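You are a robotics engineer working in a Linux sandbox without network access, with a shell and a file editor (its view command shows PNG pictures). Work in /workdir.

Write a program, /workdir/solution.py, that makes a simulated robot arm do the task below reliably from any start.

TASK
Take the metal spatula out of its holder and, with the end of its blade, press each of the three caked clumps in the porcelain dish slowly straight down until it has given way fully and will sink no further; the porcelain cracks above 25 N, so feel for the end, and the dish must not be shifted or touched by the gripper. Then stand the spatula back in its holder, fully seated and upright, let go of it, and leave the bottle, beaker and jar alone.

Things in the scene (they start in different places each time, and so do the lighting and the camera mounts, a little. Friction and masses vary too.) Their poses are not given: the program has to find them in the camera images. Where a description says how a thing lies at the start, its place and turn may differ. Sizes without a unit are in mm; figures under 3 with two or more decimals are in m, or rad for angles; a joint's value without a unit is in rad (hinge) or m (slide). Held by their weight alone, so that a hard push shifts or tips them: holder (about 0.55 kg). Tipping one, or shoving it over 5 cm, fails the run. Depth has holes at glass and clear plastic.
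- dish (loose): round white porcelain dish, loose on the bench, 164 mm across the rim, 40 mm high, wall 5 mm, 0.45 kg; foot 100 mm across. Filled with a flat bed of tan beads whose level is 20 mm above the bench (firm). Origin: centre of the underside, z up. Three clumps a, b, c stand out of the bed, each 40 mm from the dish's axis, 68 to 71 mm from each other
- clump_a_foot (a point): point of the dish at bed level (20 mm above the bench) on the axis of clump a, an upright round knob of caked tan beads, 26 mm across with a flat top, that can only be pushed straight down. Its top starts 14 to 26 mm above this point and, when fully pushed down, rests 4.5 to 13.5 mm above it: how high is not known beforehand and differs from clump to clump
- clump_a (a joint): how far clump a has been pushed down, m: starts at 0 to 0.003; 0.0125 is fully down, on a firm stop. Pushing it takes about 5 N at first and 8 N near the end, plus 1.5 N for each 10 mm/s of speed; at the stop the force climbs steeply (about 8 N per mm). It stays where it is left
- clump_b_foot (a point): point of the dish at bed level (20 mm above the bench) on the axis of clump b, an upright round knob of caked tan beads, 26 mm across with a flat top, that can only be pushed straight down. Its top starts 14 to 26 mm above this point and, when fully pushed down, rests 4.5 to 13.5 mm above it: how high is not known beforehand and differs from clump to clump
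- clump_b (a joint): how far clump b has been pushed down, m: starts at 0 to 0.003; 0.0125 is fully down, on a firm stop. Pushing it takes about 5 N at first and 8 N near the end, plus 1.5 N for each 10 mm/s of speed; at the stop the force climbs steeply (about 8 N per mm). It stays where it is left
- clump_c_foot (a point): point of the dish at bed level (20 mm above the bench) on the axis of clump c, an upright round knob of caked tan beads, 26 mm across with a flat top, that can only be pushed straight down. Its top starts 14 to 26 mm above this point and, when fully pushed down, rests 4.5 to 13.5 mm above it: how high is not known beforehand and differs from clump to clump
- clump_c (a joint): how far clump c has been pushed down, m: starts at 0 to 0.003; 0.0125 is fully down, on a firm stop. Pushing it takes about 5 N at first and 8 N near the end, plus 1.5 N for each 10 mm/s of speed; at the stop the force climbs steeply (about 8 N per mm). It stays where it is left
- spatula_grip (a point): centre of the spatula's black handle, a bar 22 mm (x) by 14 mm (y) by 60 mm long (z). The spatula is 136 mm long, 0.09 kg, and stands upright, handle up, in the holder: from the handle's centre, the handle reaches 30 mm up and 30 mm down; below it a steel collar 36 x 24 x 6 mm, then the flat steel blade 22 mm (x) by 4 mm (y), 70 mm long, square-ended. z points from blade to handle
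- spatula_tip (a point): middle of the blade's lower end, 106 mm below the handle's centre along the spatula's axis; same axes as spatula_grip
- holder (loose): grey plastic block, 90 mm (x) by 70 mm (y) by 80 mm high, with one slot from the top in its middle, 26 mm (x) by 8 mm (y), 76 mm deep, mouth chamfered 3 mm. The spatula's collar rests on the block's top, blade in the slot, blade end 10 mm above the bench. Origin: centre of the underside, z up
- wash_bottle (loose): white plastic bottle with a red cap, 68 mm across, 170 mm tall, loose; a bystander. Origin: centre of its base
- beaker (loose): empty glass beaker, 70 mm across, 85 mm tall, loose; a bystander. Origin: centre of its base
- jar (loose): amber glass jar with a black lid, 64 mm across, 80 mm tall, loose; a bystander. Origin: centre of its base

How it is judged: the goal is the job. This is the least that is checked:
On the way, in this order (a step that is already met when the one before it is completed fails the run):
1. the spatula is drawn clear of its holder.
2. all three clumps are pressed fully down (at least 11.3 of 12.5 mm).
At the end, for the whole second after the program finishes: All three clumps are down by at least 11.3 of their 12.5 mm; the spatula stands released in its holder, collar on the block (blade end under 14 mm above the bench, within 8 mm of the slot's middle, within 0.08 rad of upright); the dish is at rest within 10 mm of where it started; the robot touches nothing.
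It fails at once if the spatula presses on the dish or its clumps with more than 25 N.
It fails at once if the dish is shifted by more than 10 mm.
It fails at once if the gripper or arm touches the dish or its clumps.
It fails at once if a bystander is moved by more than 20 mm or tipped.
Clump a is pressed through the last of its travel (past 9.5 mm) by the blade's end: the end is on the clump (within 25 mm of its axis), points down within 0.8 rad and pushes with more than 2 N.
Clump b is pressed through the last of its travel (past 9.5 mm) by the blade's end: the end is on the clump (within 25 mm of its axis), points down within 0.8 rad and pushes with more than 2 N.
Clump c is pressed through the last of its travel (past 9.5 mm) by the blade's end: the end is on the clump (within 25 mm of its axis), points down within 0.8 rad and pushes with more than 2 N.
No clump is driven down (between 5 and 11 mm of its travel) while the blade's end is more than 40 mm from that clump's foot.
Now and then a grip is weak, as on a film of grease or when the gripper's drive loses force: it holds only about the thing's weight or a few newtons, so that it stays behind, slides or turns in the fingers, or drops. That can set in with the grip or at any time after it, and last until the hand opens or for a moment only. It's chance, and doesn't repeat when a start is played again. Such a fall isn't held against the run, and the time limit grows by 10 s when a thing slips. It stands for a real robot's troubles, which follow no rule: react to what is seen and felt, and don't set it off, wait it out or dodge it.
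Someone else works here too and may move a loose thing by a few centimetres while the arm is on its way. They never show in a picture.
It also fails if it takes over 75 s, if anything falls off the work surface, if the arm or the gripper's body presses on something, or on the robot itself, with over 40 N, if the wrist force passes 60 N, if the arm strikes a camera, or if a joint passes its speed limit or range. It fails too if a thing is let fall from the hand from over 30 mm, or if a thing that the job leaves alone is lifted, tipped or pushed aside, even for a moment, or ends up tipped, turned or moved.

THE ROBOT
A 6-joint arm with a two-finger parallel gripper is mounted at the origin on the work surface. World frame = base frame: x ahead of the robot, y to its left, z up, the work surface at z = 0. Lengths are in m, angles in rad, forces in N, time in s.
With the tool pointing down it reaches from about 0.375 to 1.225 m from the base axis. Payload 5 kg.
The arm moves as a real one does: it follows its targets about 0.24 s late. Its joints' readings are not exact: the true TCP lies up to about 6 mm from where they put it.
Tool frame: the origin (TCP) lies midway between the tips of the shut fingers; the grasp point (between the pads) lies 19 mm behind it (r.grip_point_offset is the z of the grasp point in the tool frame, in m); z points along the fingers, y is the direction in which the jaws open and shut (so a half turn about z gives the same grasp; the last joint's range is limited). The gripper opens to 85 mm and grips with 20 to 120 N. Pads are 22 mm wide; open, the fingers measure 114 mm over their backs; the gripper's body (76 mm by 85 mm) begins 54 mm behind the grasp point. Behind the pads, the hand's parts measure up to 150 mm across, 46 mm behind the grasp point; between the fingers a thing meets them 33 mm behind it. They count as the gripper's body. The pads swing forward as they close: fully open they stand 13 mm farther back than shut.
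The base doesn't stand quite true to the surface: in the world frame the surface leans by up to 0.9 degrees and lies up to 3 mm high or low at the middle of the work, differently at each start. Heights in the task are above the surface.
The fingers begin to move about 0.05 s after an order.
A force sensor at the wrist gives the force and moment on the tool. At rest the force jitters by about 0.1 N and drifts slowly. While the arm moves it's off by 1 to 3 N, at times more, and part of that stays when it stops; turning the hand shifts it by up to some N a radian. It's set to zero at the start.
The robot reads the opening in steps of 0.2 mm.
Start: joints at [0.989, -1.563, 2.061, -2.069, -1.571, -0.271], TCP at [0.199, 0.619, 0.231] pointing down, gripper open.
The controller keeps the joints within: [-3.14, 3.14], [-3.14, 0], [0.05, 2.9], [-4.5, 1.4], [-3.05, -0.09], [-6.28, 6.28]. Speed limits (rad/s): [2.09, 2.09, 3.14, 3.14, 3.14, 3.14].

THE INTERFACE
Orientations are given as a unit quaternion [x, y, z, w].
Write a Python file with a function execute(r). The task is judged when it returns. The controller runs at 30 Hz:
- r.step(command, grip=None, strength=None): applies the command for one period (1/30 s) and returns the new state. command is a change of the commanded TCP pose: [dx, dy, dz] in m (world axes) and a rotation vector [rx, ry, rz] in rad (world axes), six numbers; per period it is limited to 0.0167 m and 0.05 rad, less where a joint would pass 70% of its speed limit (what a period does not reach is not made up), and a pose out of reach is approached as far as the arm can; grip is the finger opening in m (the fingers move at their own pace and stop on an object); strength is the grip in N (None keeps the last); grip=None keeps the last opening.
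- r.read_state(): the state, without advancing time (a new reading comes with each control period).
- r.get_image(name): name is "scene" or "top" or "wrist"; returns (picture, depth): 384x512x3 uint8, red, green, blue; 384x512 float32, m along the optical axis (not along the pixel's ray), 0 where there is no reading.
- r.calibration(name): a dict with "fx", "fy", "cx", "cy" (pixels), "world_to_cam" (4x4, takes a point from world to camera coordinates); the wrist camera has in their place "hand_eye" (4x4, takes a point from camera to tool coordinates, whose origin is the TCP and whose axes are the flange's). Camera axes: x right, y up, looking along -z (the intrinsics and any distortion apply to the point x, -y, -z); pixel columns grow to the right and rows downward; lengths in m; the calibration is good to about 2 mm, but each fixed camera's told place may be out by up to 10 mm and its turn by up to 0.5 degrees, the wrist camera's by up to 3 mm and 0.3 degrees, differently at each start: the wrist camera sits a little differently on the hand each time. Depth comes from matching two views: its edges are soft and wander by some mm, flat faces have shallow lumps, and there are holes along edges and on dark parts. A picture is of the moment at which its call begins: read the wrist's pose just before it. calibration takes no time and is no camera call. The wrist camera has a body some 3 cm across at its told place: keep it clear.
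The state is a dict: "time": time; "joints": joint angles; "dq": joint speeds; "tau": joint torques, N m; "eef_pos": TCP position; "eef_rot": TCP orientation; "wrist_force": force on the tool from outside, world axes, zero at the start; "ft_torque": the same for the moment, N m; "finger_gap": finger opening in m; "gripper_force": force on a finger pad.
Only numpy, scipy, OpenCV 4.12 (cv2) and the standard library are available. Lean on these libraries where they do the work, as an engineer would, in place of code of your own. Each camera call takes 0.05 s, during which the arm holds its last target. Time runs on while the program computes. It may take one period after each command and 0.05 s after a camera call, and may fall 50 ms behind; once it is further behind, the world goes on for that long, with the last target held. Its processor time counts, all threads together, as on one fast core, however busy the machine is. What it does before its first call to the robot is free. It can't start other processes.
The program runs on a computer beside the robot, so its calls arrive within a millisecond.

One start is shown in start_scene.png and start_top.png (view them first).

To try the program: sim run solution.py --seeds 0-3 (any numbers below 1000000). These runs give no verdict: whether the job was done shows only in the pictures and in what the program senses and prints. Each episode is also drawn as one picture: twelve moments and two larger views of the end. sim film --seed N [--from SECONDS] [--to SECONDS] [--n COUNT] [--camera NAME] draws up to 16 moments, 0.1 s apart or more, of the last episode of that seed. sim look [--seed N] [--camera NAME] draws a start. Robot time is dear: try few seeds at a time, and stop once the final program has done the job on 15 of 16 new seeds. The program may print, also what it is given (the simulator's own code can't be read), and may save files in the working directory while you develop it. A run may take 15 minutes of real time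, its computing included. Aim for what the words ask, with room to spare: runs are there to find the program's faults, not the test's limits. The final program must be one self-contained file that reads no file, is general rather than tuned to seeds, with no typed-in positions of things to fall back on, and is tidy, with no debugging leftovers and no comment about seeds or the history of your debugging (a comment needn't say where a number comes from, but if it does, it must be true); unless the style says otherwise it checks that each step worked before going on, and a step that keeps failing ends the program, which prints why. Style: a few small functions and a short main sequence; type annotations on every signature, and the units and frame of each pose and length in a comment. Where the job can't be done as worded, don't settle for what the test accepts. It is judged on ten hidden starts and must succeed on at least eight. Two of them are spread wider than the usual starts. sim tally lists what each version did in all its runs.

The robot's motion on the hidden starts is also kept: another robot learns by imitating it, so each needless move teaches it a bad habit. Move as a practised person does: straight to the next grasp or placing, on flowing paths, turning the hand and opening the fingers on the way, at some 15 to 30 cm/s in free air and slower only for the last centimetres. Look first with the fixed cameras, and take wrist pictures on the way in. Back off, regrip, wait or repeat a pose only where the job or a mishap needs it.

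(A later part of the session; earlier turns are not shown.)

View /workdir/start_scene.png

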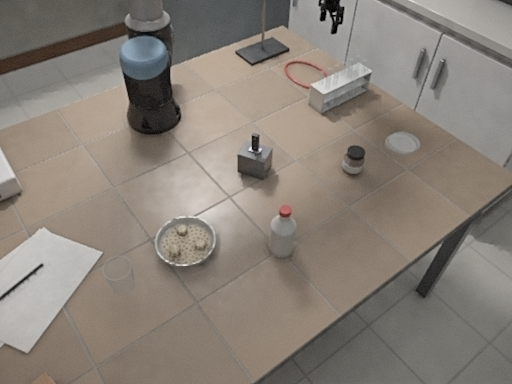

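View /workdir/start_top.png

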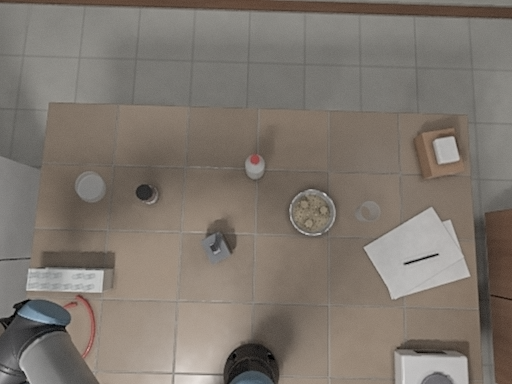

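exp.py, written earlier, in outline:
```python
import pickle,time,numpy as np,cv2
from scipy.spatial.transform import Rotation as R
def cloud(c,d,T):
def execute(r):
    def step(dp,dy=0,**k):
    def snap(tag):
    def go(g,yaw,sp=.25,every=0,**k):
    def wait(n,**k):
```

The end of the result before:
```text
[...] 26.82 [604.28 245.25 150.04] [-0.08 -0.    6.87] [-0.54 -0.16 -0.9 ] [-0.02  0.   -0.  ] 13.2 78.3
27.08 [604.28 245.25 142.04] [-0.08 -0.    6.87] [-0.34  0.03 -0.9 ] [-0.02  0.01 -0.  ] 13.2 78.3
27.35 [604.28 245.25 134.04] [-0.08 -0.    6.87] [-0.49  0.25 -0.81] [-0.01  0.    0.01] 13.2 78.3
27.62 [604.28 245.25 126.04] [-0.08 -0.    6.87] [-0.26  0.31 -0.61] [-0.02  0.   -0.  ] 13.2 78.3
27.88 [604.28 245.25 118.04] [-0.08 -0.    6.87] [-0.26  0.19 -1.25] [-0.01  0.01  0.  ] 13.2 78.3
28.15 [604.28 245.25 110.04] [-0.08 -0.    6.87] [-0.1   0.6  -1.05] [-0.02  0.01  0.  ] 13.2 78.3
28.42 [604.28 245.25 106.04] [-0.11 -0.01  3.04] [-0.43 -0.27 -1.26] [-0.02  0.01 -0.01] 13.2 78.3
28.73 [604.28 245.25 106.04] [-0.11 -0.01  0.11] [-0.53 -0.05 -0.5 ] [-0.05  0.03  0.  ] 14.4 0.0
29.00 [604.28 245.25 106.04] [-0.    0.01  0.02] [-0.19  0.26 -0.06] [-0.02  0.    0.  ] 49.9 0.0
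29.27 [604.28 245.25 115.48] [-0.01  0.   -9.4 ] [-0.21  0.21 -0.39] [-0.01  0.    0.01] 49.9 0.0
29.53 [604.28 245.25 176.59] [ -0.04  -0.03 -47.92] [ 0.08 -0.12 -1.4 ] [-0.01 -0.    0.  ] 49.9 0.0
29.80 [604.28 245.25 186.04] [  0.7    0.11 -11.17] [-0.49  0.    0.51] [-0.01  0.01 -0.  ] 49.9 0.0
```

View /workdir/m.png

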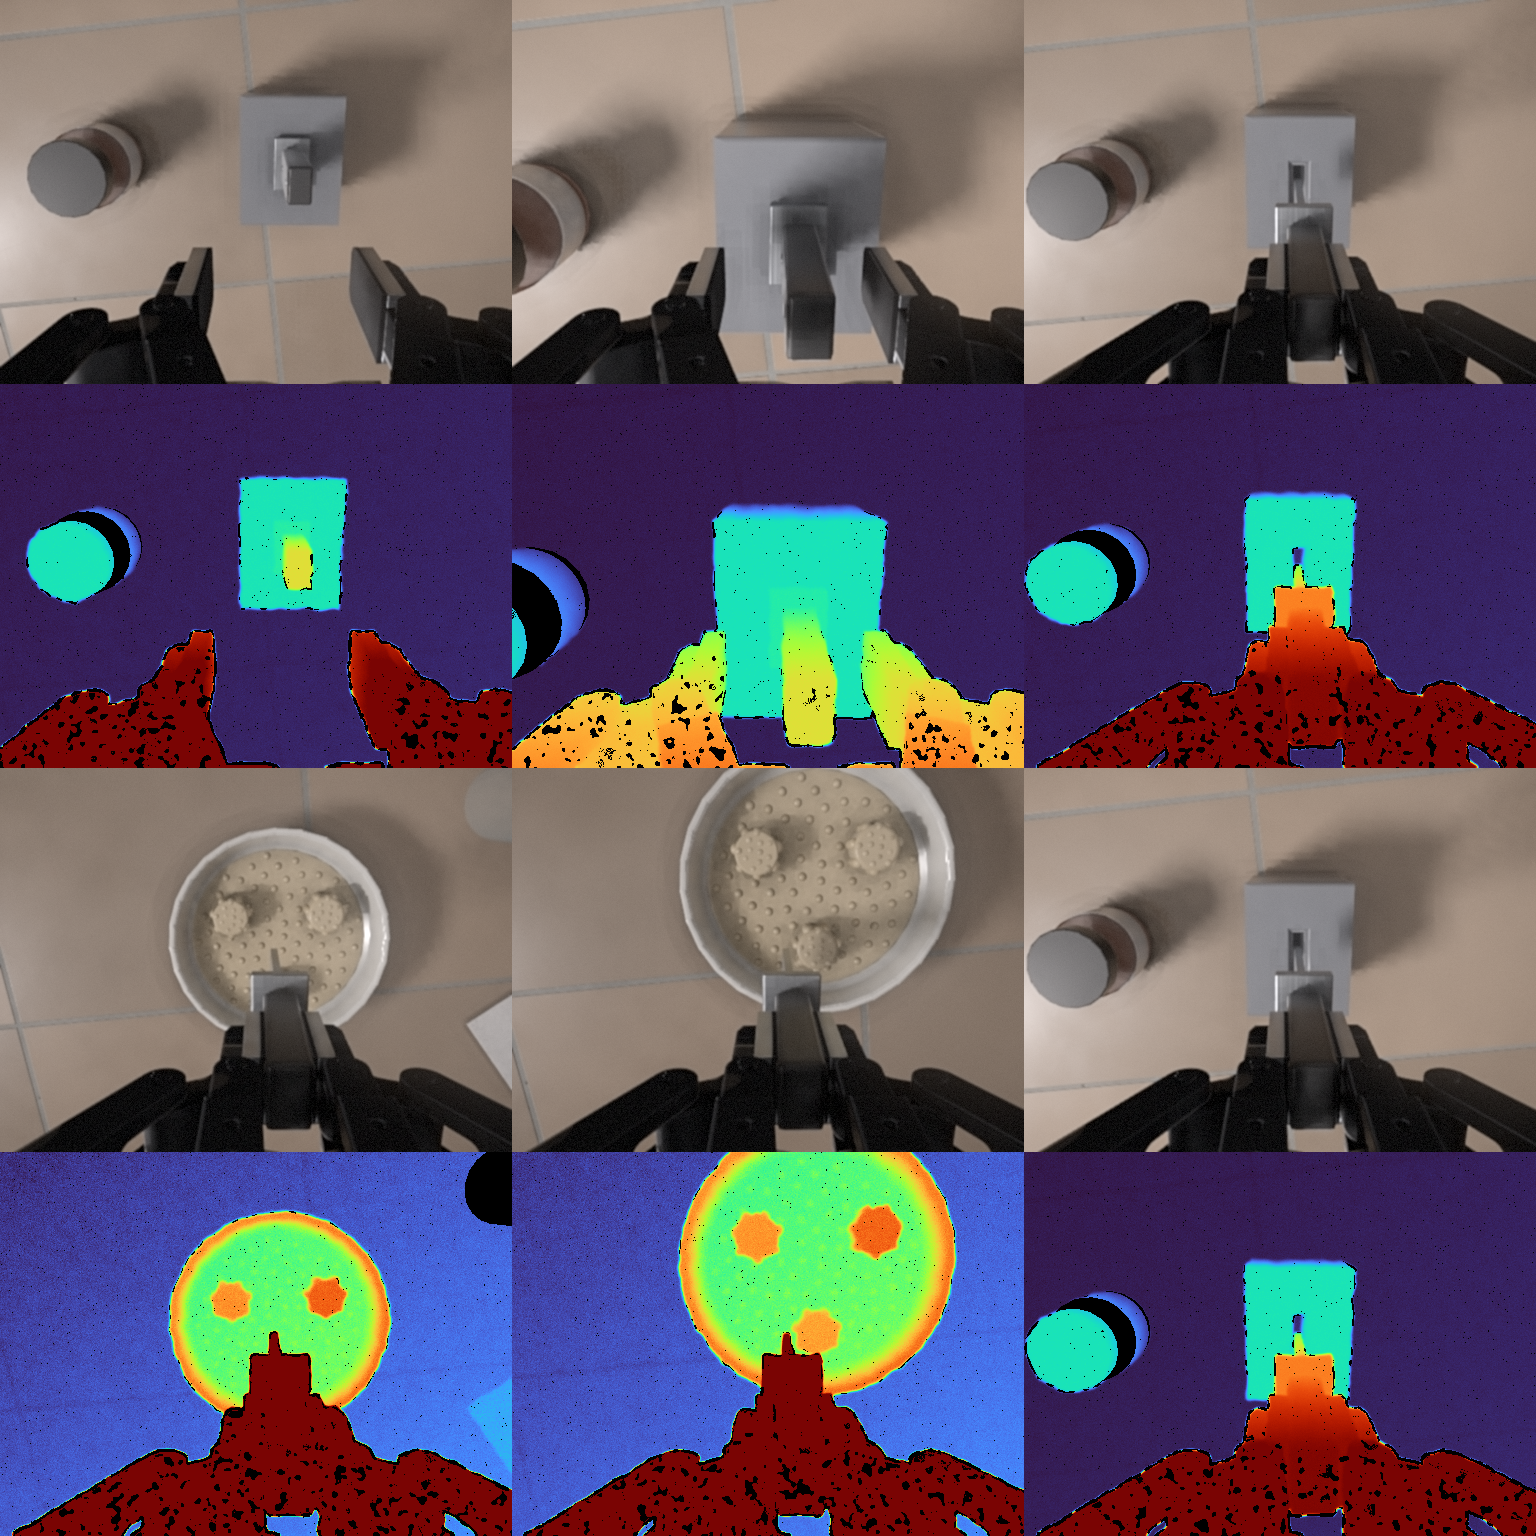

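```bash
cd /workdir; cat > v4.py <<'E'
import pickle,glob,cv2,numpy as np
from exp import cloud,R
np.set_printoptions(precision=2,suppress=True,linewidth=200)
log,pics,wc=pickle.load(open(sorted(glob.glob('data/e*'))[-1],'rb'))
o=[]
def plot(a,b,img,col):
    u=(a*4000+200).astype(int);v=(b*4000+280).astype(int);k=(u>=0)&(u<400)&(v>=0)&(v<720);img[v[k],u[k]]=col
for tag,s,im,d in pics:
    if tag in('pre','lift','dish'):
        P=cloud(wc,d,wc['hand_eye'])[d>0]
        for mode in(0,1):
            img=np.full((720,400,3),255,'u1');img[::40]=220;img[:,::40]=220;img[280]=150;img[:,200]=150
            if mode==0:
                k=abs(P[:,1])<.012;plot(P[k,0],P[k,2],img,(255,150,0));k=abs(P[:,1])<.005;plot(P[k,0],P[k,2],img,(0,0,200))
            else:
                k=abs(P[:,0])<.025;plot(P[k,1],P[k,2],img,(0,0,0))
            o.append(img)
cv2.imwrite('m.png',np.vstack([np.hstack(o[::2]),np.hstack(o[1::2])]))
for f in sorted(glob.glob('data/g*')):
    D=pickle.load(open(f,'rb'));c,im,d=D['wrist'];P=cloud(c,d,c['hand_eye'])[d>0]
    k=(P[:,2]>-.04)&(P[:,2]<-.02)&(abs(P[:,0])<.007)&(abs(P[:,1])<.05);y=P[k,1]
    print(np.median(y[y>0])*1e3,np.median(y[y<0])*1e3,(y>0).sum(),(y<0).sum())
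E
python3 v4.py
```

View /workdir/m.png

```text
42.94942483513742 -42.44617047792914 1335 598
42.73013868878506 -42.5635608871753 1312 642
40.54299575799242 -44.75794604205069 1248 705
43.62854303844689 -41.630040659518656 1311 680
43.26941254703475 -41.65039037789225 1258 573
42.88440735927269 -42.74156374851456 1319 636
```

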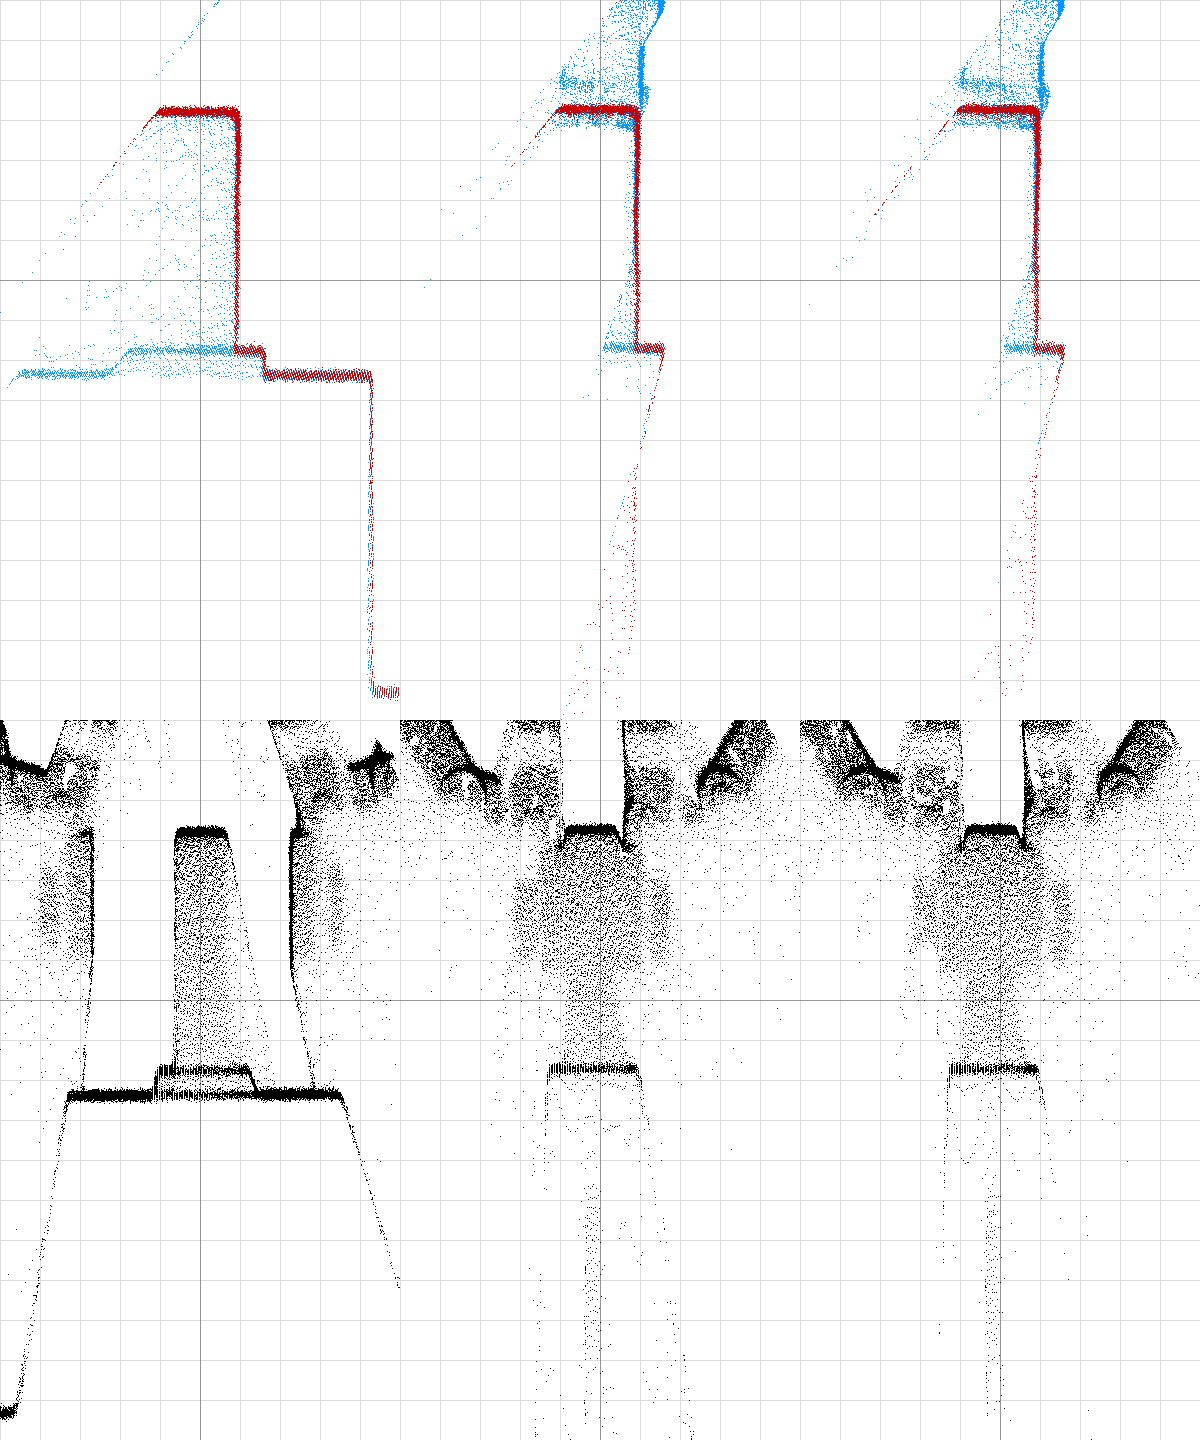

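```bash
cd /workdir; cat > solution.py <<'E'
"""Press three caked clumps down with a spatula, then stand it back in its holder.

Lengths are in m, angles in rad, forces in N, times in s. A Pose is a 4x4 matrix and is in the
world frame unless a comment says otherwise. The spatula's frame has its origin at the middle of
the blade's end, x across the blade and z towards the handle. Motions are given as poses of that
frame; an empty hand moves as if it held the spatula.
"""
from collections.abc import Callable, Iterator
from dataclasses import dataclass, field
from typing import Any

import cv2
import numpy as np
from scipy.optimize import least_squares
from scipy.spatial.transform import Rotation

Array = np.ndarray
Pose = np.ndarray

# Blade, collar and handle as boxes: centres and half sizes, m, spatula frame.
BOX_CENTRES = np.array([[0, 0, 0.035], [0, 0, 0.073], [0, 0, 0.106]])
BOX_HALVES = np.array([[0.011, 0.002, 0.035], [0.018, 0.012, 0.003], [0.011, 0.007, 0.030]])
SPATULA_LENGTH = 0.136                   # m
HOLDER_SIZE = np.array([0.090, 0.070])   # m, along the holder's x and y
HOLDER_HEIGHT = 0.080                    # m above the bench
SEAT_DEPTH = 0.070                       # m from the holder's top down to the seated blade's end
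RIM_RADIUS = 0.079                       # m, middle of the dish's rim
CLUMP_RING = 0.040                       # m from the dish's axis to each clump's
MIN_TRAVEL = 0.008                       # m that a clump must at least have sunk to be at its stop

# The spatula in the usual grip, tool frame: held deep, the handle's end 5 mm short of the palm.
USUAL_GRIP = np.array([[1, 0, 0, 0], [0, -1, 0, 0], [0, 0, -1, 0.0893], [0, 0, 0, 1.0]])
OPENING = 0.045        # m between the pads on the way to the handle
STRENGTH = 80.0        # N

PERIOD = 1 / 30        # s
SPEED = 0.28           # m/s in free air
ACCELERATION = 0.7     # m/s^2
PRESS_SPEED = 0.006    # m/s
TURN_RADIUS = 0.25     # m; a turn of 1 rad counts as a move of this length
INNER_RADIUS = 0.45    # m from the base axis; paths bend to stay outside it
TRIES = 4


class Failure(Exception):
    """A step did not work."""


class Slipped(Exception):
    """The spatula has moved in the fingers, or the fingers have lost their force."""


class Dropped(Exception):
    """The spatula is no longer in the fingers."""


# ---------------------------------------------------------------- geometry

def pose_of(rotation: Array, position: Array) -> Pose:
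    """Pose from a 3x3 rotation and a position (m)."""
    pose = np.eye(4)
    pose[:3, :3], pose[:3, 3] = rotation, position
    return pose


def upright(position: Array, heading: Array, up: Array) -> Pose:
    """Pose at `position` (m, world) with z along `up` and x as near `heading` as can be."""
    side = np.cross(up, heading)
    side /= np.linalg.norm(side)
    return pose_of(np.column_stack([np.cross(side, up), side, up]), position)


def raised(pose: Pose, height: float) -> Pose:
    """`pose` moved by `height` (m) along its own z."""
    return pose_of(pose[:3, :3], pose[:3, 3] + height * pose[:3, 2])


def transform(pose: Pose, points: Array) -> Array:
    """Points (m) in the frame of `pose`, expressed in the frame that `pose` is given in."""
    return points @ pose[:3, :3].T + pose[:3, 3]


def difference(goal: Pose, pose: Pose) -> Array:
    """Shift (m) and turn (rad times TURN_RADIUS) from `pose` to `goal`, in their common frame."""
    turn = Rotation.from_matrix(goal[:3, :3] @ pose[:3, :3].T).as_rotvec()
    return np.r_[goal[:3, 3] - pose[:3, 3], TURN_RADIUS * turn]


def displaced(pose: Pose, change: Array) -> Pose:
    """`pose` after a `change` of the kind that difference() returns."""
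    turn = Rotation.from_rotvec(change[3:] / TURN_RADIUS).as_matrix()
    return pose_of(turn @ pose[:3, :3], pose[:3, 3] + change[:3])


def nearest_on_path(start: Array, end: Array, points: Array) -> Array:
    """For each of `points`, the nearest point of a straight path (all xy, m, world)."""
    path = end - start
    share = np.clip((points - start) @ path / (path @ path + 1e-9), 0, 1)
    return start + share[..., None] * path


# ---------------------------------------------------------------- perception

@dataclass
class View:
    """One depth picture."""
    points: Array   # m, world
    height: Array   # m of each point above the bench
    up: Array       # the bench's normal, world


@dataclass
class Dish:
    """Where the dish and its three clumps are."""
    centre: Array   # m, world, at the level of the bed
    up: Array       # the bench's normal, world
    phase: float    # rad about world z, from world x to clump 0
    tops: Array     # m above the bed, per clump; NaN where hidden

    def clump(self, index: int, height: float) -> Array:
        """The point (m, world) on a clump's axis, `height` (m) above the bed."""
        angle = self.phase + index * 2 * np.pi / 3
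        spoke = upright(self.centre, np.array([np.cos(angle), np.sin(angle), 0]), self.up)
        return transform(spoke, np.array([CLUMP_RING, 0, height]))


def deproject(depth: Array, lens: dict, stride: int) -> Array:
    """The valid pixels of a depth picture as points (m, camera frame)."""
    depth = depth[::stride, ::stride]
    rows, columns = np.nonzero(depth)
    z = depth[rows, columns]
    return np.column_stack([(stride * columns - lens["cx"]) / lens["fx"] * z,
                            (lens["cy"] - stride * rows) / lens["fy"] * z, -z])


def view_of(points: Array) -> View:
    """Fit the bench's plane to points (m, world) and measure their heights from it."""
    points = points[(points[:, 2] > -0.05) & (points[:, 0] > 0.2)]
    sample = points[points[:, 2] < 0.04][::10]
    if len(sample) < 50:
        return View(points[:0], np.zeros(0), np.array([0, 0, 1.0]))
    basis = np.c_[sample[:, :2], np.ones(len(sample))]
    plane = np.array([0, 0, np.percentile(sample[:, 2], 25)])
    for band in (0.010, 0.006, 0.004):
        near = abs(sample[:, 2] - basis @ plane) < band
        plane = np.linalg.lstsq(basis[near], sample[near, 2], rcond=None)[0]
    up = np.r_[-plane[:2], 1]
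    return View(points, points @ up - plane[2], up / np.linalg.norm(up))


def clusters(points: Array, cell: float) -> Iterator[Array]:
    """Groups of points (m, world) that hang together seen from above on a grid of `cell` (m)."""
    if len(points) == 0:
        return
    cells = ((points[:, :2] - points[:, :2].min(0)) / cell).astype(int)
    grid = np.zeros(cells.max(0) + 1, np.uint8)
    grid[tuple(cells.T)] = 1
    labels = cv2.connectedComponents(grid)[1][tuple(cells.T)]
    for label in np.flatnonzero(np.bincount(labels) >= 60):
        yield points[labels == label]


def find_holder(view: View, heading: Array, tolerance: float) -> Pose | None:
    """The slot's mouth, x to the side of `heading`: a top face of the holder's size within `tolerance` (m)."""
    best = None
    for face in clusters(view.points[abs(view.height - HOLDER_HEIGHT) < tolerance], 0.005):
        _, (first, second), degrees = cv2.minAreaRect(face[:, :2].astype(np.float32))
        angle = np.radians(degrees + 90 * (first < second))
        axis = np.array([np.cos(angle), np.sin(angle), 0])
        frame = upright(face.mean(0), np.copysign(1, axis @ heading) * axis, view.up)
        low, level, high = np.percentile(transform(np.linalg.inv(frame), face), [1, 50, 99], axis=0)
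        error = abs((high - low)[:2] - HOLDER_SIZE).max()
        if error < tolerance and (best is None or error < best[0]):
            middle = np.r_[(low + high)[:2] / 2, level[2]]
            best = error, pose_of(frame[:3, :3], transform(frame, middle))
    return None if best is None else best[1]


def find_seated(view: View, mouth: Pose) -> Pose | None:
    """The spatula's pose if it stands seated in the slot at `mouth`, from the end of its handle."""
    seat = raised(mouth, -SEAT_DEPTH)
    local = transform(np.linalg.inv(seat), view.points[view.height > 0.13])
    end = local[(abs(local - [0, 0, SPATULA_LENGTH]) < [0.020, 0.015, 0.004]).all(1)]
    if len(end) < 30:
        return None
    middle = np.percentile(end[:, :2], [3, 97], axis=0).mean(0)
    return pose_of(seat[:3, :3], transform(seat, np.r_[middle, 0]))


def find_dish(view: View) -> Dish | None:
    """The dish from its round rim, and the clumps from what stands out of the bed."""
    for blob in clusters(view.points[(view.height > 0.012) & (view.height < 0.05)], 0.005):
        centre, radius = cv2.minEnclosingCircle(blob[:, :2].astype(np.float32))
        if not 0.07 < radius < 0.11:
            continue
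        level = blob @ view.up
        rim = blob[level > np.percentile(level, 75), :2]
        rim = rim[::1 + len(rim) // 400]
        centre = least_squares(lambda c: np.linalg.norm(rim - c, axis=1) - RIM_RADIUS,
                               centre, loss="cauchy", f_scale=0.003, max_nfev=15).x
        spokes = (blob[:, :2] - centre) @ [1, 1j]
        inner = abs(spokes) < 0.056
        if inner.mean() < 0.3 or np.mean(abs(abs((rim - centre) @ [1, 1j]) - RIM_RADIUS) < 0.007) < 0.4:
            continue
        bed = np.median(level[inner])
        knobs = spokes[inner & (level > bed + 0.004)]
        phase = np.angle(np.sum(knobs ** 3)) / 3
        on_top = [level[abs(spokes - CLUMP_RING * np.exp(1j * (phase + i * 2 * np.pi / 3))) < 0.009]
                  for i in range(3)]
        tops = np.array([np.median(top) - bed if len(top) >= 12 else np.nan for top in on_top])
        return Dish(np.r_[centre, (bed - centre @ view.up[:2]) / view.up[2]], view.up, phase, tops)
    return None


def spatula_distance(points: Array, pose: Pose) -> Array:
    """Signed distance (m) of points from the surface of a spatula at `pose`, in their frame."""
    beyond = abs(((points - pose[:3, 3]) @ pose[:3, :3])[:, None] - BOX_CENTRES) - BOX_HALVES
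    return (np.linalg.norm(np.maximum(beyond, 0), axis=2) + np.minimum(beyond.max(2), 0)).min(1)


def match(points: Array, pose: Pose, scale: float) -> float:
    """Share of the points that lie within about `scale` (m) of a spatula at `pose`."""
    return float(np.mean(1 / (1 + (spatula_distance(points, pose) / scale) ** 2)))


def fit_spatula(points: Array, guess: Pose, free: list[int]) -> Pose:
    """Fit the spatula to points (m), changing only the `free` parts of a displaced() about the handle."""
    handle = raised(guess, BOX_CENTRES[2, 2])

    def pose(change: Array) -> Pose:
        return raised(displaced(handle, change @ np.eye(6)[free]), -BOX_CENTRES[2, 2])

    return pose(least_squares(lambda change: spatula_distance(points, pose(change)), np.zeros(len(free)),
                              loss="cauchy", f_scale=0.001, x_scale=0.01, ftol=1e-3, max_nfev=15).x)


def find_in_hand(points: Array, last: Pose) -> Pose | None:
    """The spatula's pose from the points between the pads; `points` (m) and poses in the tool frame."""
    points = points[(abs(points - [0, 0, -0.005]) < [0.04, 0.004, 0.048]).all(1)]
    if np.sum(points[:, 2] < 0.005) < 25:
        return None
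    points = points[::1 + len(points) // 250]
    slide_and_turn = [0, 2, 4]
    fits = [fit_spatula(points, last, slide_and_turn)]
    if match(points, fits[0], 0.002) < 0.75:
        pad = pose_of(np.eye(3), np.array([0, 0, -0.019]))
        guesses = [displaced(pad, np.array([0, 0, 0, 0, turn * TURN_RADIUS, 0])) @ np.linalg.inv(pad)
                   @ raised(last, slide) for turn in np.arange(-0.9, 1, 0.15) for slide in np.arange(-0.04, 0.041, 0.008)]
        guesses.sort(key=lambda guess: -match(points[::3], guess, 0.004))
        fits += [fit_spatula(points, guess, slide_and_turn) for guess in guesses[:2]]
    return max(fits, key=lambda fit: match(points, fit, 0.002))


# ---------------------------------------------------------------- the robot

class Arm:
    """Smooth motion, the hand and the cameras."""

    def __init__(self, robot: Any) -> None:
        self.robot = robot
        self.state = robot.read_state()
        self.command = self.tool()      # commanded tool pose
        self.velocity = np.zeros(6)     # of the command, m/s, as in difference()
        self.held = USUAL_GRIP          # the spatula's pose, tool frame
        self.holding = False
        self.weak = False               # the fingers are known to have lost their force
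        self.opening = OPENING          # m, commanded
        self.stepped = self.looked = self.time
        self.lens = robot.calibration("wrist")
        self.hand_eye = np.array(self.lens["hand_eye"])
        self.centre_camera()

    @property
    def time(self) -> float:
        return self.state["time"]

    @property
    def force(self) -> Array:
        """N, world."""
        return np.asarray(self.state["wrist_force"])

    def tool(self) -> Pose:
        return pose_of(Rotation.from_quat(self.state["eef_rot"]).as_matrix(), self.state["eef_pos"])

    def tip(self) -> Pose:
        """The spatula's measured pose."""
        return self.tool() @ self.held

    def aim(self) -> Pose:
        """The spatula's commanded pose."""
        return self.command @ self.held

    def steer(self, goal: Pose, speed: float = SPEED) -> float:
        """Move the spatula's frame towards `goal` for a period; returns the way (m) left to command."""
        self.state = self.robot.read_state()
        elapsed = float(np.clip(self.time - self.stepped + PERIOD, PERIOD, 0.085))
        way = difference(goal, self.aim())
        length = np.linalg.norm(way) + 1e-9
        wanted = way / length * min(speed, np.sqrt(1.4 * ACCELERATION * length), length / 0.09)
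        change = wanted - self.velocity
        self.velocity += change * min(1, ACCELERATION * elapsed / (np.linalg.norm(change) + 1e-9))
        step = difference(displaced(self.aim(), self.velocity * elapsed) @ np.linalg.inv(self.held), self.command)
        step /= max(1, np.linalg.norm(step[:3]) / 0.016, np.linalg.norm(step[3:]) / (0.035 * TURN_RADIUS))
        self.state = self.robot.step(np.r_[step[:3], step[3:] / TURN_RADIUS], grip=self.opening, strength=STRENGTH)
        self.command, self.stepped = displaced(self.command, step), self.time
        if self.holding and self.state["finger_gap"] < 0.008:
            raise Dropped
        return length

    def move(self, goal: Pose, speed: float = SPEED, near: float = 0.001) -> None:
        """Move until the spatula's frame is measured within `near` (m) of `goal`."""
        deadline = self.time + 3 + np.linalg.norm(difference(goal, self.tip())) / speed
        while np.linalg.norm(difference(goal, self.tip())) > near:
            self.steer(goal, speed)
            if self.time > deadline:
                raise Failure("the arm does not reach its goal")

    def open(self, gap: float) -> None:
        """Let go, opening the fingers to `gap` (m)."""
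        self.holding, self.opening = False, gap
        here, deadline = self.aim(), self.time + 1
        while self.state["finger_gap"] < gap - 0.004:
            self.steer(here)
            if self.time > deadline:
                raise Failure("the fingers do not open")

    def close(self) -> bool:
        """Grip; True if the handle is firmly between the pads, whose place there is then measured."""
        here, deadline = self.aim(), self.time + 0.8
        self.opening = 0.0
        while self.state["gripper_force"] < 0.7 * STRENGTH and self.time < deadline:
            self.steer(here)
        held = find_in_hand(self.wrist_points(), self.held)
        self.holding = (held is not None and 0.010 < self.state["finger_gap"] < 0.026
                        and self.state["gripper_force"] > 0.5 * STRENGTH)
        if self.holding:
            self.held, self.weak = held, False
        return self.holding

    def wrist_points(self) -> Array:
        """Take a wrist picture; its points (m, tool frame)."""
        self.state = self.robot.read_state()
        self.looked = self.time
        return transform(self.hand_eye, deproject(self.robot.get_image("wrist")[1], self.lens, 2))

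    def centre_camera(self) -> None:
        """Correct the wrist camera's place sideways: the open pads lie evenly about the TCP."""
        points = self.wrist_points()
        y = points[(abs(points - [0, 0, -0.03]) < [0.007, 0.05, 0.01]).all(1), 1]
        if min(np.sum(y > 0), np.sum(y < 0)) > 20:
            self.hand_eye[1, 3] -= (np.median(y[y > 0]) + np.median(y[y < 0])) / 2

    def look(self) -> View:
        """What the wrist camera sees beyond the hand. Checks the grip in the same picture."""
        points = self.wrist_points()
        beyond = (points[:, 2] > 0.003) | (abs(points[:, 1]) < self.state["finger_gap"] / 2 - 0.005)
        if self.holding:
            self.check_grip(points)
            close_by = np.flatnonzero(beyond & (abs(points[:, 1]) < 0.025) & (points[:, 2] < 0.14))
            beyond[close_by] = spatula_distance(points[close_by], self.held) > 0.003
        return view_of(transform(self.tool(), points[beyond]))

    def check_grip(self, points: Array) -> None:
        """Raise if wrist `points` (m, tool frame) or the pads' force show that the grip has given way."""
        held = find_in_hand(points, self.held)
        if held is None:
            raise Dropped
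        newly_weak = self.state["gripper_force"] < 0.4 * STRENGTH and not self.weak
        if newly_weak or np.linalg.norm(held[:3, 3] - self.held[:3, 3]) > 0.0025:
            self.held, self.weak = held, self.weak or newly_weak
            raise Slipped

    def look_from(self, camera: str) -> View:
        """What a fixed camera sees."""
        lens = self.robot.calibration(camera)
        points = deproject(self.robot.get_image(camera)[1], lens, 1)
        return view_of(transform(np.linalg.inv(lens["world_to_cam"]), points))


# ---------------------------------------------------------------- motions

def swoop(arm: Arm, goal: Pose, clearance: float, sight: Callable[[View], Pose | None]) -> Pose:
    """Fly `clearance` (m) above `goal` and curve down onto it, following what `sight` makes of the
    wrist pictures on the way in. Does not come down unsighted. Returns the goal as last seen."""
    seen, deadline = False, arm.time + 9
    while arm.time < deadline:
        way = difference(goal, arm.tip())
        drop = -way[:3] @ goal[:3, 2]
        aside = np.linalg.norm(way[:3] + drop * goal[:3, 2]) + 0.2 * np.linalg.norm(way[3:])
        if seen and aside < 0.0015 and abs(drop) < 0.003:
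            return goal
        if aside < 0.2 and arm.time - arm.looked > 0.22 and (not seen or np.linalg.norm(way) > 0.012):
            sighted = sight(arm.look())
            if sighted is not None:
                goal, seen = sighted, True
                continue
        target = raised(goal, np.clip(3 * (aside - 0.002), 0, clearance) if seen else clearance)
        inmost = nearest_on_path(arm.aim()[:2, 3], target[:2, 3], np.zeros(2))
        if aside > 0.2 and np.linalg.norm(inmost) < min(INNER_RADIUS, np.linalg.norm(target[:2, 3]) - 0.01):
            target[:2, 3] += 3 * (INNER_RADIUS / np.linalg.norm(inmost) - 1) * inmost
        arm.steer(target)
    raise Failure("the arm does not reach its goal" if seen else "the wrist camera does not find its target")


def rise(arm: Arm, height: float, check_at: float) -> None:
    """Start a flight by lifting the spatula `height` (m); the grip is checked after `check_at` (m)."""
    start, checked = arm.tip(), not arm.holding
    goal, deadline = raised(start, height + 0.01), arm.time + 4
    while arm.steer(goal) > 0.01 or not checked:
        if not checked and arm.tip()[2, 3] > start[2, 3] + check_at:
            arm.look()
            checked = True
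        if arm.time > deadline:
            raise Failure("the arm does not rise")


def feel_down(arm: Arm, goal: Pose, speed: float, limit: float) -> bool:
    """Lower the spatula towards `goal` at `speed` (m/s); True as soon as the force on it rises
    steeply past `limit` (N), in which case the push still under way is taken back."""
    forces = [arm.force[2]]
    deadline = arm.time + 2 + np.linalg.norm(difference(goal, arm.aim())) / speed
    while difference(arm.tip(), goal)[:3] @ goal[:3, 2] > 0.0005 and arm.time < deadline:
        arm.steer(goal, speed)
        forces.append(arm.force[2])
        load = forces[-1] - np.median(forces[:7])
        steep = forces[-1] - min(forces[-6:]) > 2.5
        if load > limit + (0 if steep else 4):
            arm.ease(raised(arm.tip(), 0.0003))
            return True
    return False


# ---------------------------------------------------------------- the job

@dataclass
class Job:
    """What is known of the bench and of the work done."""
    overview: View                  # from the top camera
    mouth: Pose                     # of the holder's slot
    dish: Dish
    start_tops: Array = field(default_factory=lambda: np.full(3, np.nan))   # m above the bed
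    pressed: list[int] = field(default_factory=list)

    def see_holder(self, view: View) -> bool:
        mouth = find_holder(view, self.mouth[:3, 0], 0.005)
        if mouth is None or np.linalg.norm(mouth[:3, 3] - self.mouth[:3, 3]) > 0.12:
            return False
        self.mouth = mouth
        return True

    def see_dish(self, view: View) -> bool:
        dish = find_dish(view)
        if dish is None:
            return False
        thirds = round((self.dish.phase - dish.phase) / (2 * np.pi / 3))
        dish.phase += thirds * 2 * np.pi / 3
        dish.tops = np.roll(dish.tops, -thirds)
        self.start_tops = np.where(np.isnan(self.start_tops), dish.tops, self.start_tops)
        dish.tops = np.where(np.isnan(dish.tops), self.dish.tops, dish.tops)
        self.dish = dish
        return True

    def flight_level(self, start: Array, end: Array) -> float:
        """World z (m) at which the blade's end clears all that stands near a path (m, world)."""
        points, height = self.overview.points, self.overview.height
        tall = points[(height > 0.09) & (height < 0.25)]
        tall = tall[np.linalg.norm(tall[:, :2] - self.overview_holder, axis=1) > 0.04]
        near = np.linalg.norm(tall[:, :2] - nearest_on_path(start[:2], end[:2], tall[:, :2]), axis=1) < 0.06
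        return max(self.mouth[2, 3], tall[near, 2].max(initial=0)) + 0.035
E
echo
```

```bash
cd /workdir; python3 - <<'E'
s=open('solution.py').read()
s=s[:s.index('def feel_down')]
s=s.replace('''        step = difference(displaced(self.aim(), self.velocity * elapsed) @ np.linalg.inv(self.held), self.command)
        step /=''','''        self.send(displaced(self.aim(), self.velocity * elapsed))
        return length

    def halt(self) -> None:
        """Take back the motion that the arm has yet to make."""
        self.velocity = np.zeros(6)
        self.send(raised(self.tip(), 0.0002))

    def send(self, pose: Pose) -> None:
        """Command the spatula's frame to `pose`, as far as one period allows."""
        step = difference(pose @ np.linalg.inv(self.held), self.command)
        step /=''').replace('''            raise Dropped
        return length
''','''            raise Dropped
''')
s=s.replace("PRESS_SPEED = 0.006    # m/s\n","")
s=s.replace("TRIES = 4\n",'''TRIES = 4

# Speeds when feeling downwards: heights above the lowest point allowed (m), and speeds there (m/s).
PRESS_PACE = ([0.0], [0.006])
SLOT_PACE = ([0.005, 0.020, 0.056, 0.065], [0.008, 0.090, 0.090, 0.014])
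''')
s=s.replace('''        tops = np.array([np.median(top) - bed if len(top) >= 12 else np.nan for top in on_top])
''','''        enough = max(8, 0.6 * max(map(len, on_top)))
        tops = np.array([np.median(top) - bed if len(top) >= enough else np.nan for top in on_top])
''')
s+='''def feel_down(arm: Arm, goal: Pose, pace: tuple[list[float], list[float]], limit: float) -> bool:
    """Lower the spatula towards `goal`; halts and returns True once its load climbs steeply past `limit` (N)."""
    forces, deadline = [arm.force[2]], arm.time + 12
    while height_over(arm.tip(), goal) > 0.0005 and arm.time < deadline:
        arm.steer(goal, np.interp(height_over(arm.aim(), goal), *pace))
        forces.append(arm.force[2])
        load = forces[-1] - np.median(forces[:7])
        steep = forces[-1] - min(forces[-6:]) > 2.5
        if load > (limit if steep else limit + 4):
            arm.halt()
            return True
    return False


# ---------------------------------------------------------------- the job

@dataclass
class Job:
    """What is known of the bench and of the work done."""
    mouth: Pose         # of the holder's slot
    dish: Dish
    obstacles: Array    # points on things taller than the holder, m, world
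    start_tops: Array = field(default_factory=lambda: np.full(3, np.nan))   # m above the bed
    pressed: set[int] = field(default_factory=set)

    def see_holder(self, view: View) -> bool:
        """Update the holder from a wrist picture; False if it is not in full view."""
        mouth = find_holder(view, self.mouth[:3, 0], 0.005)
        if mouth is not None:
            self.mouth = mouth
        return mouth is not None

    def see_dish(self, view: View) -> bool:
        """Update the dish from a wrist picture; False until all its clumps have been seen."""
        dish = find_dish(view)
        if dish is not None and (np.isfinite(dish.tops).all() or
                                 np.linalg.norm(dish.centre - self.dish.centre) > 0.006):
            thirds = round((self.dish.phase - dish.phase) / (2 * np.pi / 3))
            tops = np.roll(dish.tops, -thirds)
            self.start_tops = np.fmax(self.start_tops, tops)
            self.dish = Dish(dish.centre, dish.up, dish.phase + thirds * 2 * np.pi / 3,
                             np.where(np.isnan(tops), self.dish.tops, tops))
        return bool(np.isfinite(self.start_tops).all())

    def over_clump(self, index: int, height: float) -> Pose:
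        """The spatula upright on a clump's axis, `height` (m) above the bed, turned as in the holder."""
        return upright(self.dish.clump(index, height), self.mouth[:3, 0], self.dish.up)

    def in_dish(self, point: Array) -> bool:
        """Whether `point` (m, world) is over the bed and below, or barely above, the rim."""
        offset = point - self.dish.centre
        return bool(np.linalg.norm(offset[:2]) < 0.06 and offset[2] < 0.04)

    def flight_level(self, start: Array, end: Array) -> float:
        """World z (m) at which the blade's end clears all that stands near a path (m, world)."""
        xy = self.obstacles[:, :2]
        near = np.linalg.norm(xy - nearest_on_path(start[:2], end[:2], xy), axis=1) < 0.06
        return self.obstacles[near, 2].max(initial=self.mouth[2, 3]) + 0.03


def survey(arm: Arm) -> Job:
    """Find the holder, the dish and what stands in the way, with the fixed cameras."""
    for camera in ("top", "scene") * 2:
        view = arm.look_from(camera)
        mouth, dish = find_holder(view, np.array([1.0, 0, 0]), 0.012), find_dish(view)
        if mouth is not None and dish is not None:
            tall = view.points[(view.height > 0.09) & (view.height < 0.25)]
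            return Job(mouth, dish, tall[np.linalg.norm(tall[:, :2] - mouth[:2, 3], axis=1) > 0.05])
    raise Failure("the fixed cameras do not show both the holder and the dish")


def take(arm: Arm, job: Job) -> None:
    """Grip the handle from above."""
    def sight(view: View) -> Pose | None:
        return find_seated(view, job.mouth) if job.see_holder(view) else None

    for _ in range(TRIES):
        arm.held = USUAL_GRIP
        swoop(arm, raised(job.mouth, -SEAT_DEPTH), 0.11, sight)
        if arm.close():
            return
        arm.open(OPENING)
    raise Failure("the handle cannot be gripped firmly")


def fly_to_clump(arm: Arm, job: Job) -> int:
    """Bring the blade's end just over the next clump, and return its index. The clump farthest from
    the wrist camera goes first, which keeps the others in view."""
    def next_clump() -> int:
        return min({0, 1, 2} - job.pressed, key=lambda i: job.dish.clump(i, 0) @ job.mouth[:3, 0])

    def sight(view: View) -> Pose | None:
        nonlocal index
        known = np.isfinite(job.start_tops).all()
        if not job.see_dish(view):
            return None
        index = index if known else next_clump()
        return job.over_clump(index, job.dish.tops[index] + 0.003)

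    index, here = next_clump(), arm.tip()[:3, 3]
    goal = job.over_clump(index, job.dish.tops[index] + 0.003)
    if job.in_dish(here):
        level = job.dish.centre[2] + job.dish.tops.max() + 0.007
        if np.linalg.norm(here[:2] - goal[:2, 3]) > 0.008:
            rise(arm, level, 0.004)
    else:
        level = job.flight_level(here, job.dish.centre)
        rise(arm, level, 0.02)
        if not np.isfinite(job.start_tops).all():
            goal[:3, 3] = job.dish.centre - 0.06 * goal[:3, 0]
    swoop(arm, goal, level, sight)
    return index


def press(arm: Arm, job: Job, index: int) -> None:
    """Press a clump down slowly; it counts as done if its stop is felt where the stop can be."""
    stopped = feel_down(arm, job.over_clump(index, 0.001), PRESS_PACE, 11.5)
    height = height_over(arm.tip(), job.over_clump(index, 0))
    arm.look()
    if stopped and height < 0.015 and job.start_tops[index] - height > MIN_TRAVEL:
        job.pressed.add(index)
        job.dish.tops[index] = height + 0.001
        print(f"clump {index}: at its stop after {1000 * (job.start_tops[index] - height):.1f} mm")
    else:
        print(f"clump {index}: no stop felt, looking again")
        rise(arm, job.dish.centre[2] + 0.08, 0.004)


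def in_slot(arm: Arm, job: Job) -> bool:
    """Whether the blade's end is inside the slot."""
    x, y, z = transform(np.linalg.inv(job.mouth), arm.tip()[:3, 3])
    return bool(max(abs(x), abs(y)) < 0.01 and z < -0.003)


def stand(arm: Arm, job: Job) -> None:
    """Lower the spatula into the slot until its collar rests on the holder, and let go."""
    def sight(view: View) -> Pose | None:
        return raised(job.mouth, 0.004) if job.see_holder(view) else None

    for _ in range(TRIES):
        if not in_slot(arm, job):
            level = job.flight_level(arm.tip()[:3, 3], job.mouth[:3, 3])
            rise(arm, level, 0.004)
            swoop(arm, raised(job.mouth, 0.004), level, sight)
        seat = raised(job.mouth, -SEAT_DEPTH)
        feel_down(arm, raised(seat, -0.002), SLOT_PACE, 4.0)
        if height_over(arm.tip(), seat) < 0.003:
            arm.open(OPENING)
            return
        print("the blade catches, lifting it to try again")
        arm.move(raised(job.mouth, 0.015), near=0.008)
    raise Failure("the blade does not go into the slot")


def withdraw(arm: Arm, job: Job) -> None:
    """Lift the open hand off the spatula and check that it stands seated."""
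    above = raised(job.mouth, 0.005)
    arm.move(pose_of(arm.aim()[:3, :3], above[:3, 3]), near=0.004)
    if find_seated(arm.look(), job.mouth) is None:
        raise Dropped


def regrip_in_dish(arm: Arm, job: Job) -> None:
    """Stand the spatula upright on the clump or bed under it, ease the fingers off and grip anew."""
    here = arm.tip()[:3, 3]
    spot = upright(here, job.mouth[:3, 0], job.dish.up)
    for index in range(3):
        top = job.over_clump(index, job.dish.tops[index])
        if np.linalg.norm(top[:2, 3] - here[:2]) < 0.02 and height_over(spot, top) > -0.013:
            spot[:2, 3] = top[:2, 3]
    arm.move(spot, 0.05, near=0.003)
    feel_down(arm, raised(spot, -0.07), PRESS_PACE, 3.0)
    with suppress(Slipped):
        arm.look()
    spot = upright(arm.tip()[:3, 3], job.mouth[:3, 0], job.dish.up)
    arm.open(0.028)
    arm.held = USUAL_GRIP
    arm.move(spot, 0.1, near=0.0015)
    if not arm.close():
        raise Dropped


def mend(arm: Arm, job: Job, mishap: Exception) -> None:
    """Deal with a slip or a drop. A slip in free air only changes how the spatula is held."""
    here = arm.tip()[:3, 3]
    if isinstance(mishap, Dropped):
        retrieve(arm, job)
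    elif job.in_dish(here):
        regrip_in_dish(arm, job)
    elif np.linalg.norm(here - job.mouth[:3, 3]) < 0.08 and len(job.pressed) < 3:
        stand(arm, job)


def retrieve(arm: Arm, job: Job) -> None:
    raise Failure("dropped")


def work(arm: Arm, job: Job) -> None:
    """Do whatever is left of the job."""
    if len(job.pressed) < 3 and not arm.holding:
        take(arm, job)
    for _ in range(2 + TRIES):
        if len(job.pressed) < 3:
            press(arm, job, fly_to_clump(arm, job))
    if arm.holding:
        stand(arm, job)
    withdraw(arm, job)
    if len(job.pressed) < 3:
        raise Failure("a clump's stop cannot be felt")


def execute(r: Any) -> None:
    """Do the job, recovering from slips and drops; prints why if it cannot."""
    arm, mishap = Arm(r), None
    try:
        job = survey(arm)
        for _ in range(3 * TRIES):
            try:
                if mishap is not None:
                    mend(arm, job, mishap)
                work(arm, job)
                print(f"done after {arm.time:.1f} s")
                return
            except (Slipped, Dropped) as event:
                mishap = event
                print(f"{arm.time:.1f} s: spatula {type(event).__name__.lower()}")
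        raise Failure("the spatula keeps slipping")
    except Failure as failure:
        print(f"stopped after {arm.time:.1f} s: {failure}")
'''
s=s.replace("from dataclasses","from contextlib import suppress\nfrom dataclasses")
s=s.replace('''def transform(''','''def height_over(pose: Pose, base: Pose) -> float:
    """How far (m) `pose` lies from `base` along the z of `base`."""
    return float((pose[:3, 3] - base[:3, 3]) @ base[:3, 2])


def transform(''')
a=s.index('def swoop');b=s.index('def feel_down')
s=s[:a]+'''def swoop(arm: Arm, goal: Pose, level: float, sight: Callable[[View], Pose | None]) -> None:
    """Fly at world z `level` (m) and curve down onto `goal`, following what `sight` makes of the
    wrist pictures on the way in. Does not come down on a goal it has not seen."""
    seen, deadline = False, arm.time + 9
    while arm.time < deadline:
        way = difference(goal, arm.tip())
        drop = height_over(arm.tip(), goal)
        aside = np.linalg.norm(way[:3] + drop * goal[:3, 2]) + 0.2 * np.linalg.norm(way[3:])
        if seen and aside < 0.0015 and abs(drop) < 0.002:
            return
        if aside < 0.2 and arm.time - arm.looked > 0.25 and (not seen or np.linalg.norm(way) > 0.015):
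            sighted = sight(arm.look())
            if sighted is not None:
                goal, seen = sighted, True
                continue
        clearance = max(level - goal[2, 3], 0)
        target = raised(goal, np.clip(3 * (aside - 0.004), 0, clearance) if seen else clearance)
        inmost = nearest_on_path(arm.aim()[:2, 3], target[:2, 3], np.zeros(2))
        if aside > 0.2 and np.linalg.norm(inmost) < min(INNER_RADIUS, np.linalg.norm(target[:2, 3]) - 0.01):
            target[:2, 3] += 3 * (INNER_RADIUS / np.linalg.norm(inmost) - 1) * inmost
        arm.steer(target)
    raise Failure("the arm does not reach its goal" if seen else "the wrist camera does not find its target")


def rise(arm: Arm, level: float, check_at: float) -> None:
    """Start a flight by lifting the blade's end to world z `level` (m), checking the grip `check_at` (m) up."""
    start = arm.tip()
    if start[2, 3] > level - check_at:
        return
    goal = upright(start[:3, 3], start[:3, 0], start[:3, 2] if start[2, 2] > 0.999 else np.array([0, 0, 1.0]))
    goal, checked, deadline = raised(goal, level + 0.004 - start[2, 3]), False, arm.time + 4
    while not checked or arm.aim()[2, 3] < level - 0.004:
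        arm.steer(goal)
        if not checked and arm.tip()[2, 3] > start[2, 3] + check_at:
            arm.look()
            checked = True
        if arm.time > deadline:
            raise Failure("the arm does not rise")


'''+s[b:]
s=s.replace("swoop(arm, raised(job.mouth, -SEAT_DEPTH), 0.11, sight)","swoop(arm, raised(job.mouth, -SEAT_DEPTH), job.mouth[2, 3] + 0.045, sight)")
open('solution.py','w').write(s)
E
cat > off.py <<'E'
import pickle,glob,time,numpy as np
from solution import *
np.set_printoptions(precision=1,suppress=True,linewidth=200)
def yaw(p):return round(np.degrees(np.arctan2(p[1,0],p[0,0])),1)
def show(v,tol):
    m=find_holder(v,np.array([1.,0,0]),tol);d=find_dish(v)
    o=''
    if m is not None:
        o+=f'H {m[:3,3]*1e3} {yaw(m)} up{m[:2,2]*1e3}';s=find_seated(v,m)
        if s is not None:o+=f' S{s[:3,3]*1e3}'
    if d is not None:o+=f' D {d.centre*1e3} {np.degrees(d.phase):.1f} {d.tops*1e3} up{d.up[:2]*1e3}'
    return o
for f in sorted(glob.glob('data/g*')):
    D=pickle.load(open(f,'rb'))
    for n in('top','scene'):
        c,im,d=D[n];t=time.process_time();v=view_of(transform(np.linalg.inv(c['world_to_cam']),deproject(d,c,1)));print(n,show(v,.012),round(time.process_time()-t,3))
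log,pics,wc=pickle.load(open(sorted(glob.glob('data/e*'))[-1],'rb'))
he=wc['hand_eye'].copy();he[1,3]+=.0021;held=USUAL_GRIP
for tag,s,im,d in pics:
    t=time.process_time();P=transform(he,deproject(d,wc,2));T=pose_of(Rotation.from_quat(s['eef_rot']).as_matrix(),s['eef_pos']);o=''
    k=P[:,2]>.003
    if s['finger_gap']<.02:
        h=find_in_hand(P,held);o=f'held{h[:3,3]*1e3} {np.degrees(h[0,2]):.2f}';k&=spatula_distance(P,h)>.003
    t1=time.process_time()
    print(tag,show(view_of(transform(T,P[k])),.005),o,round(t1-t,3),round(time.process_time()-t1,3))
E
OMP_NUM_THREADS=1 python3 off.py
```

```text
top H [ 635.7 -107.1   85.3] -30.5 up[ -5.7 -11. ] D [517.  176.   31.6] 4.4 [17.7 16.6 17.8] up[ -5.7 -11. ] 0.221
scene H [ 626.3 -104.6   75.9] -31.1 up[ -2.  -15.6] 0.126
top H [583.5  70.5  78.7] -24.5 up[-12.2   1.7] D [ 525.3 -105.2   19.4] 30.5 [18.1 17.9 18.8] up[-12.2   1.7] 0.087
scene H [582.   74.5  69. ] -23.8 up[-16.4  -0.3] D [ 525.1 -100.8   10.3] 28.5 [19.7 18.8 15.7] up[-16.4  -0.3] 0.073
top H [592.9 257.7  79.3] -6.5 up[15.1 -6.1] D [ 522.9 -217.1   19.6] 54.5 [17.2 11.1 18.6] up[15.1 -6.1] 0.088
scene H [601.7 245.2  75.6] -10.3 up[12.3 -2.2] D [ 533.1 -230.8   15.9] 55.2 [15.9 14.6 19.8] up[12.3 -2.2] 0.072
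top H [ 580.8 -170.6   86.1] 17.8 up[ 2.6 -9.3] D [568.9 102.   32.3] -7.4 [17.9 19.3 12.3] up[ 2.6 -9.3] 0.067
scene H [ 573.2 -174.4   92.9] 17.0 up[  7.2 -12.3] 0.082
top H [498.1 159.9  76.7] -32.6 up[  1.9 -12.4] D [ 433.2 -261.    14.1] 0.8 [22.1 18.1 18.4] up[  1.9 -12.4] 0.074
scene H [497.1 149.1  82.5] -34.4 up[ 4.8 -8.1] D [ 437.3 -272.1   22.1] 1.6 [20.6 15.9 20.7] up[ 4.8 -8.1] 0.071
top H [ 555.3 -231.9   81.3] -23.4 up[13.1  3. ] D [577.5 213.8  21.7] -20.0 [18.3 21.3 19.2] up[13.1  3. ] 0.062
scene H [ 559.7 -239.3   90.6] -21.8 up[14.3  3.2] D [574.2 214.1  32.2] -16.5 [15.8 18.5 15.2] up[14.3  3.2] 0.082
move   0.035 0.034
move   0.006 0.011
move   0.007 0.026
move   0.014 0.03
move   0.004 0.018
move H [602.9 242.8  84.5] -5.4 up[6.8 5. ] S[602.6 243.1  14.5]  0.006 0.022
above H [602.5 241.8  84.1] -5.7 up[7.1 5.4] S[602.8 242.4  14.1]  0.005 0.02
low H [603.  242.1  83.6] -6.0 up[7.5 5.4] S[602.3 241.6  13.6]  0.005 0.021
pre H [602.9 242.6  83.1] -6.7 up[7.5 5.6]  0.004 0.019
grip  held[-0.7  0.  93.5] -0.46 0.119 0.018
lift  held[-1.9  0.  93.4] 0.12 0.055 0.018
move H [604.2 242.8  83.8] -5.3 up[7.6 5.6] held[-2.2  0.  93.2] 0.19 0.064 0.021
move H [602.3 241.6  83.4] -5.6 up[8.1 6.3] held[-2.4  0.  93.4] 0.36 0.06 0.021
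move  held[-1.7  0.  93.3] -0.00 0.065 0.017
move  D [ 535.1 -240.1   27.6] 57.4 [18.1  nan  nan] up[11.3  8.4] held[-1.8  0.  93.3] -0.01 0.066 0.057
move  D [ 532.9 -237.4   26.9] 57.5 [18.2 15.9 21.4] up[12.8  9.3] held[-2.1  0.  93.4] 0.22 0.06 0.036
move  D [ 530.5 -239.2   26.2] 58.6 [18.2  nan 21.4] up[13.9  9.5] held[-2.1  0.  93.2] 0.18 0.062 0.037
dish  D [ 530.1 -239.6   26. ] 57.4 [18.4  nan 21.6] up[14.8 10. ] held[-2.   0.  93.3] 0.15 0.059 0.031
clump  D [ 531.3 -238.8   25.8] 56.8 [18.3 16.1 21.4] up[14.4  9.5] held[-2.   0.  93.3] 0.09 0.053 0.035
pressed  D [ 532.7 -238.6   25.2] 57.4 [18.6 16.1 21.5] up[15.2  9.3] held[-3.5  0.  93.2] 0.84 0.065 0.037
after  D [ 531. -239.   26.] 56.9 [18.4 16.2 21.5] up[15.   9.1] held[-2.1  0.  93.3] 0.17 0.063 0.033
move  D [ 530.5 -238.3   26.3] 57.0 [18.3 15.8 21.3] up[14.4  9.2] held[-2.1  0.  93.3] 0.11 0.06 0.035
move  D [ 532.4 -237.5   26.9] 57.5 [18.3 15.9 21.6] up[13.4  9.5] held[-2.2  0.  93.3] 0.20 0.061 0.035
move  D [ 534.8 -239.9   27.7] 57.4 [18.3  nan  nan] up[11.8  8.5] held[-2.1  0.  93.3] 0.17 0.061 0.077
move  held[-2.7  0.  93.3] 0.47 0.063 0.017
move H [602.3 241.5  83.4] -5.9 up[8.3 6.5] held[-2.1  0.  93.3] 0.23 0.063 0.021
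move H [604.1 242.9  83.7] -5.2 up[7.3 5.6] held[-2.3  0.  93.3] 0.26 0.06 0.02
back  held[-2.9  0.  93.3] 0.60 0.053 0.017
seated  held[-1.5  0.  93.3] -0.09 0.062 0.018
end H [603.1 243.1  83.7] -6.5 up[7.5 5.7] S[602.7 244.8  13.7]  0.006 0.022
```

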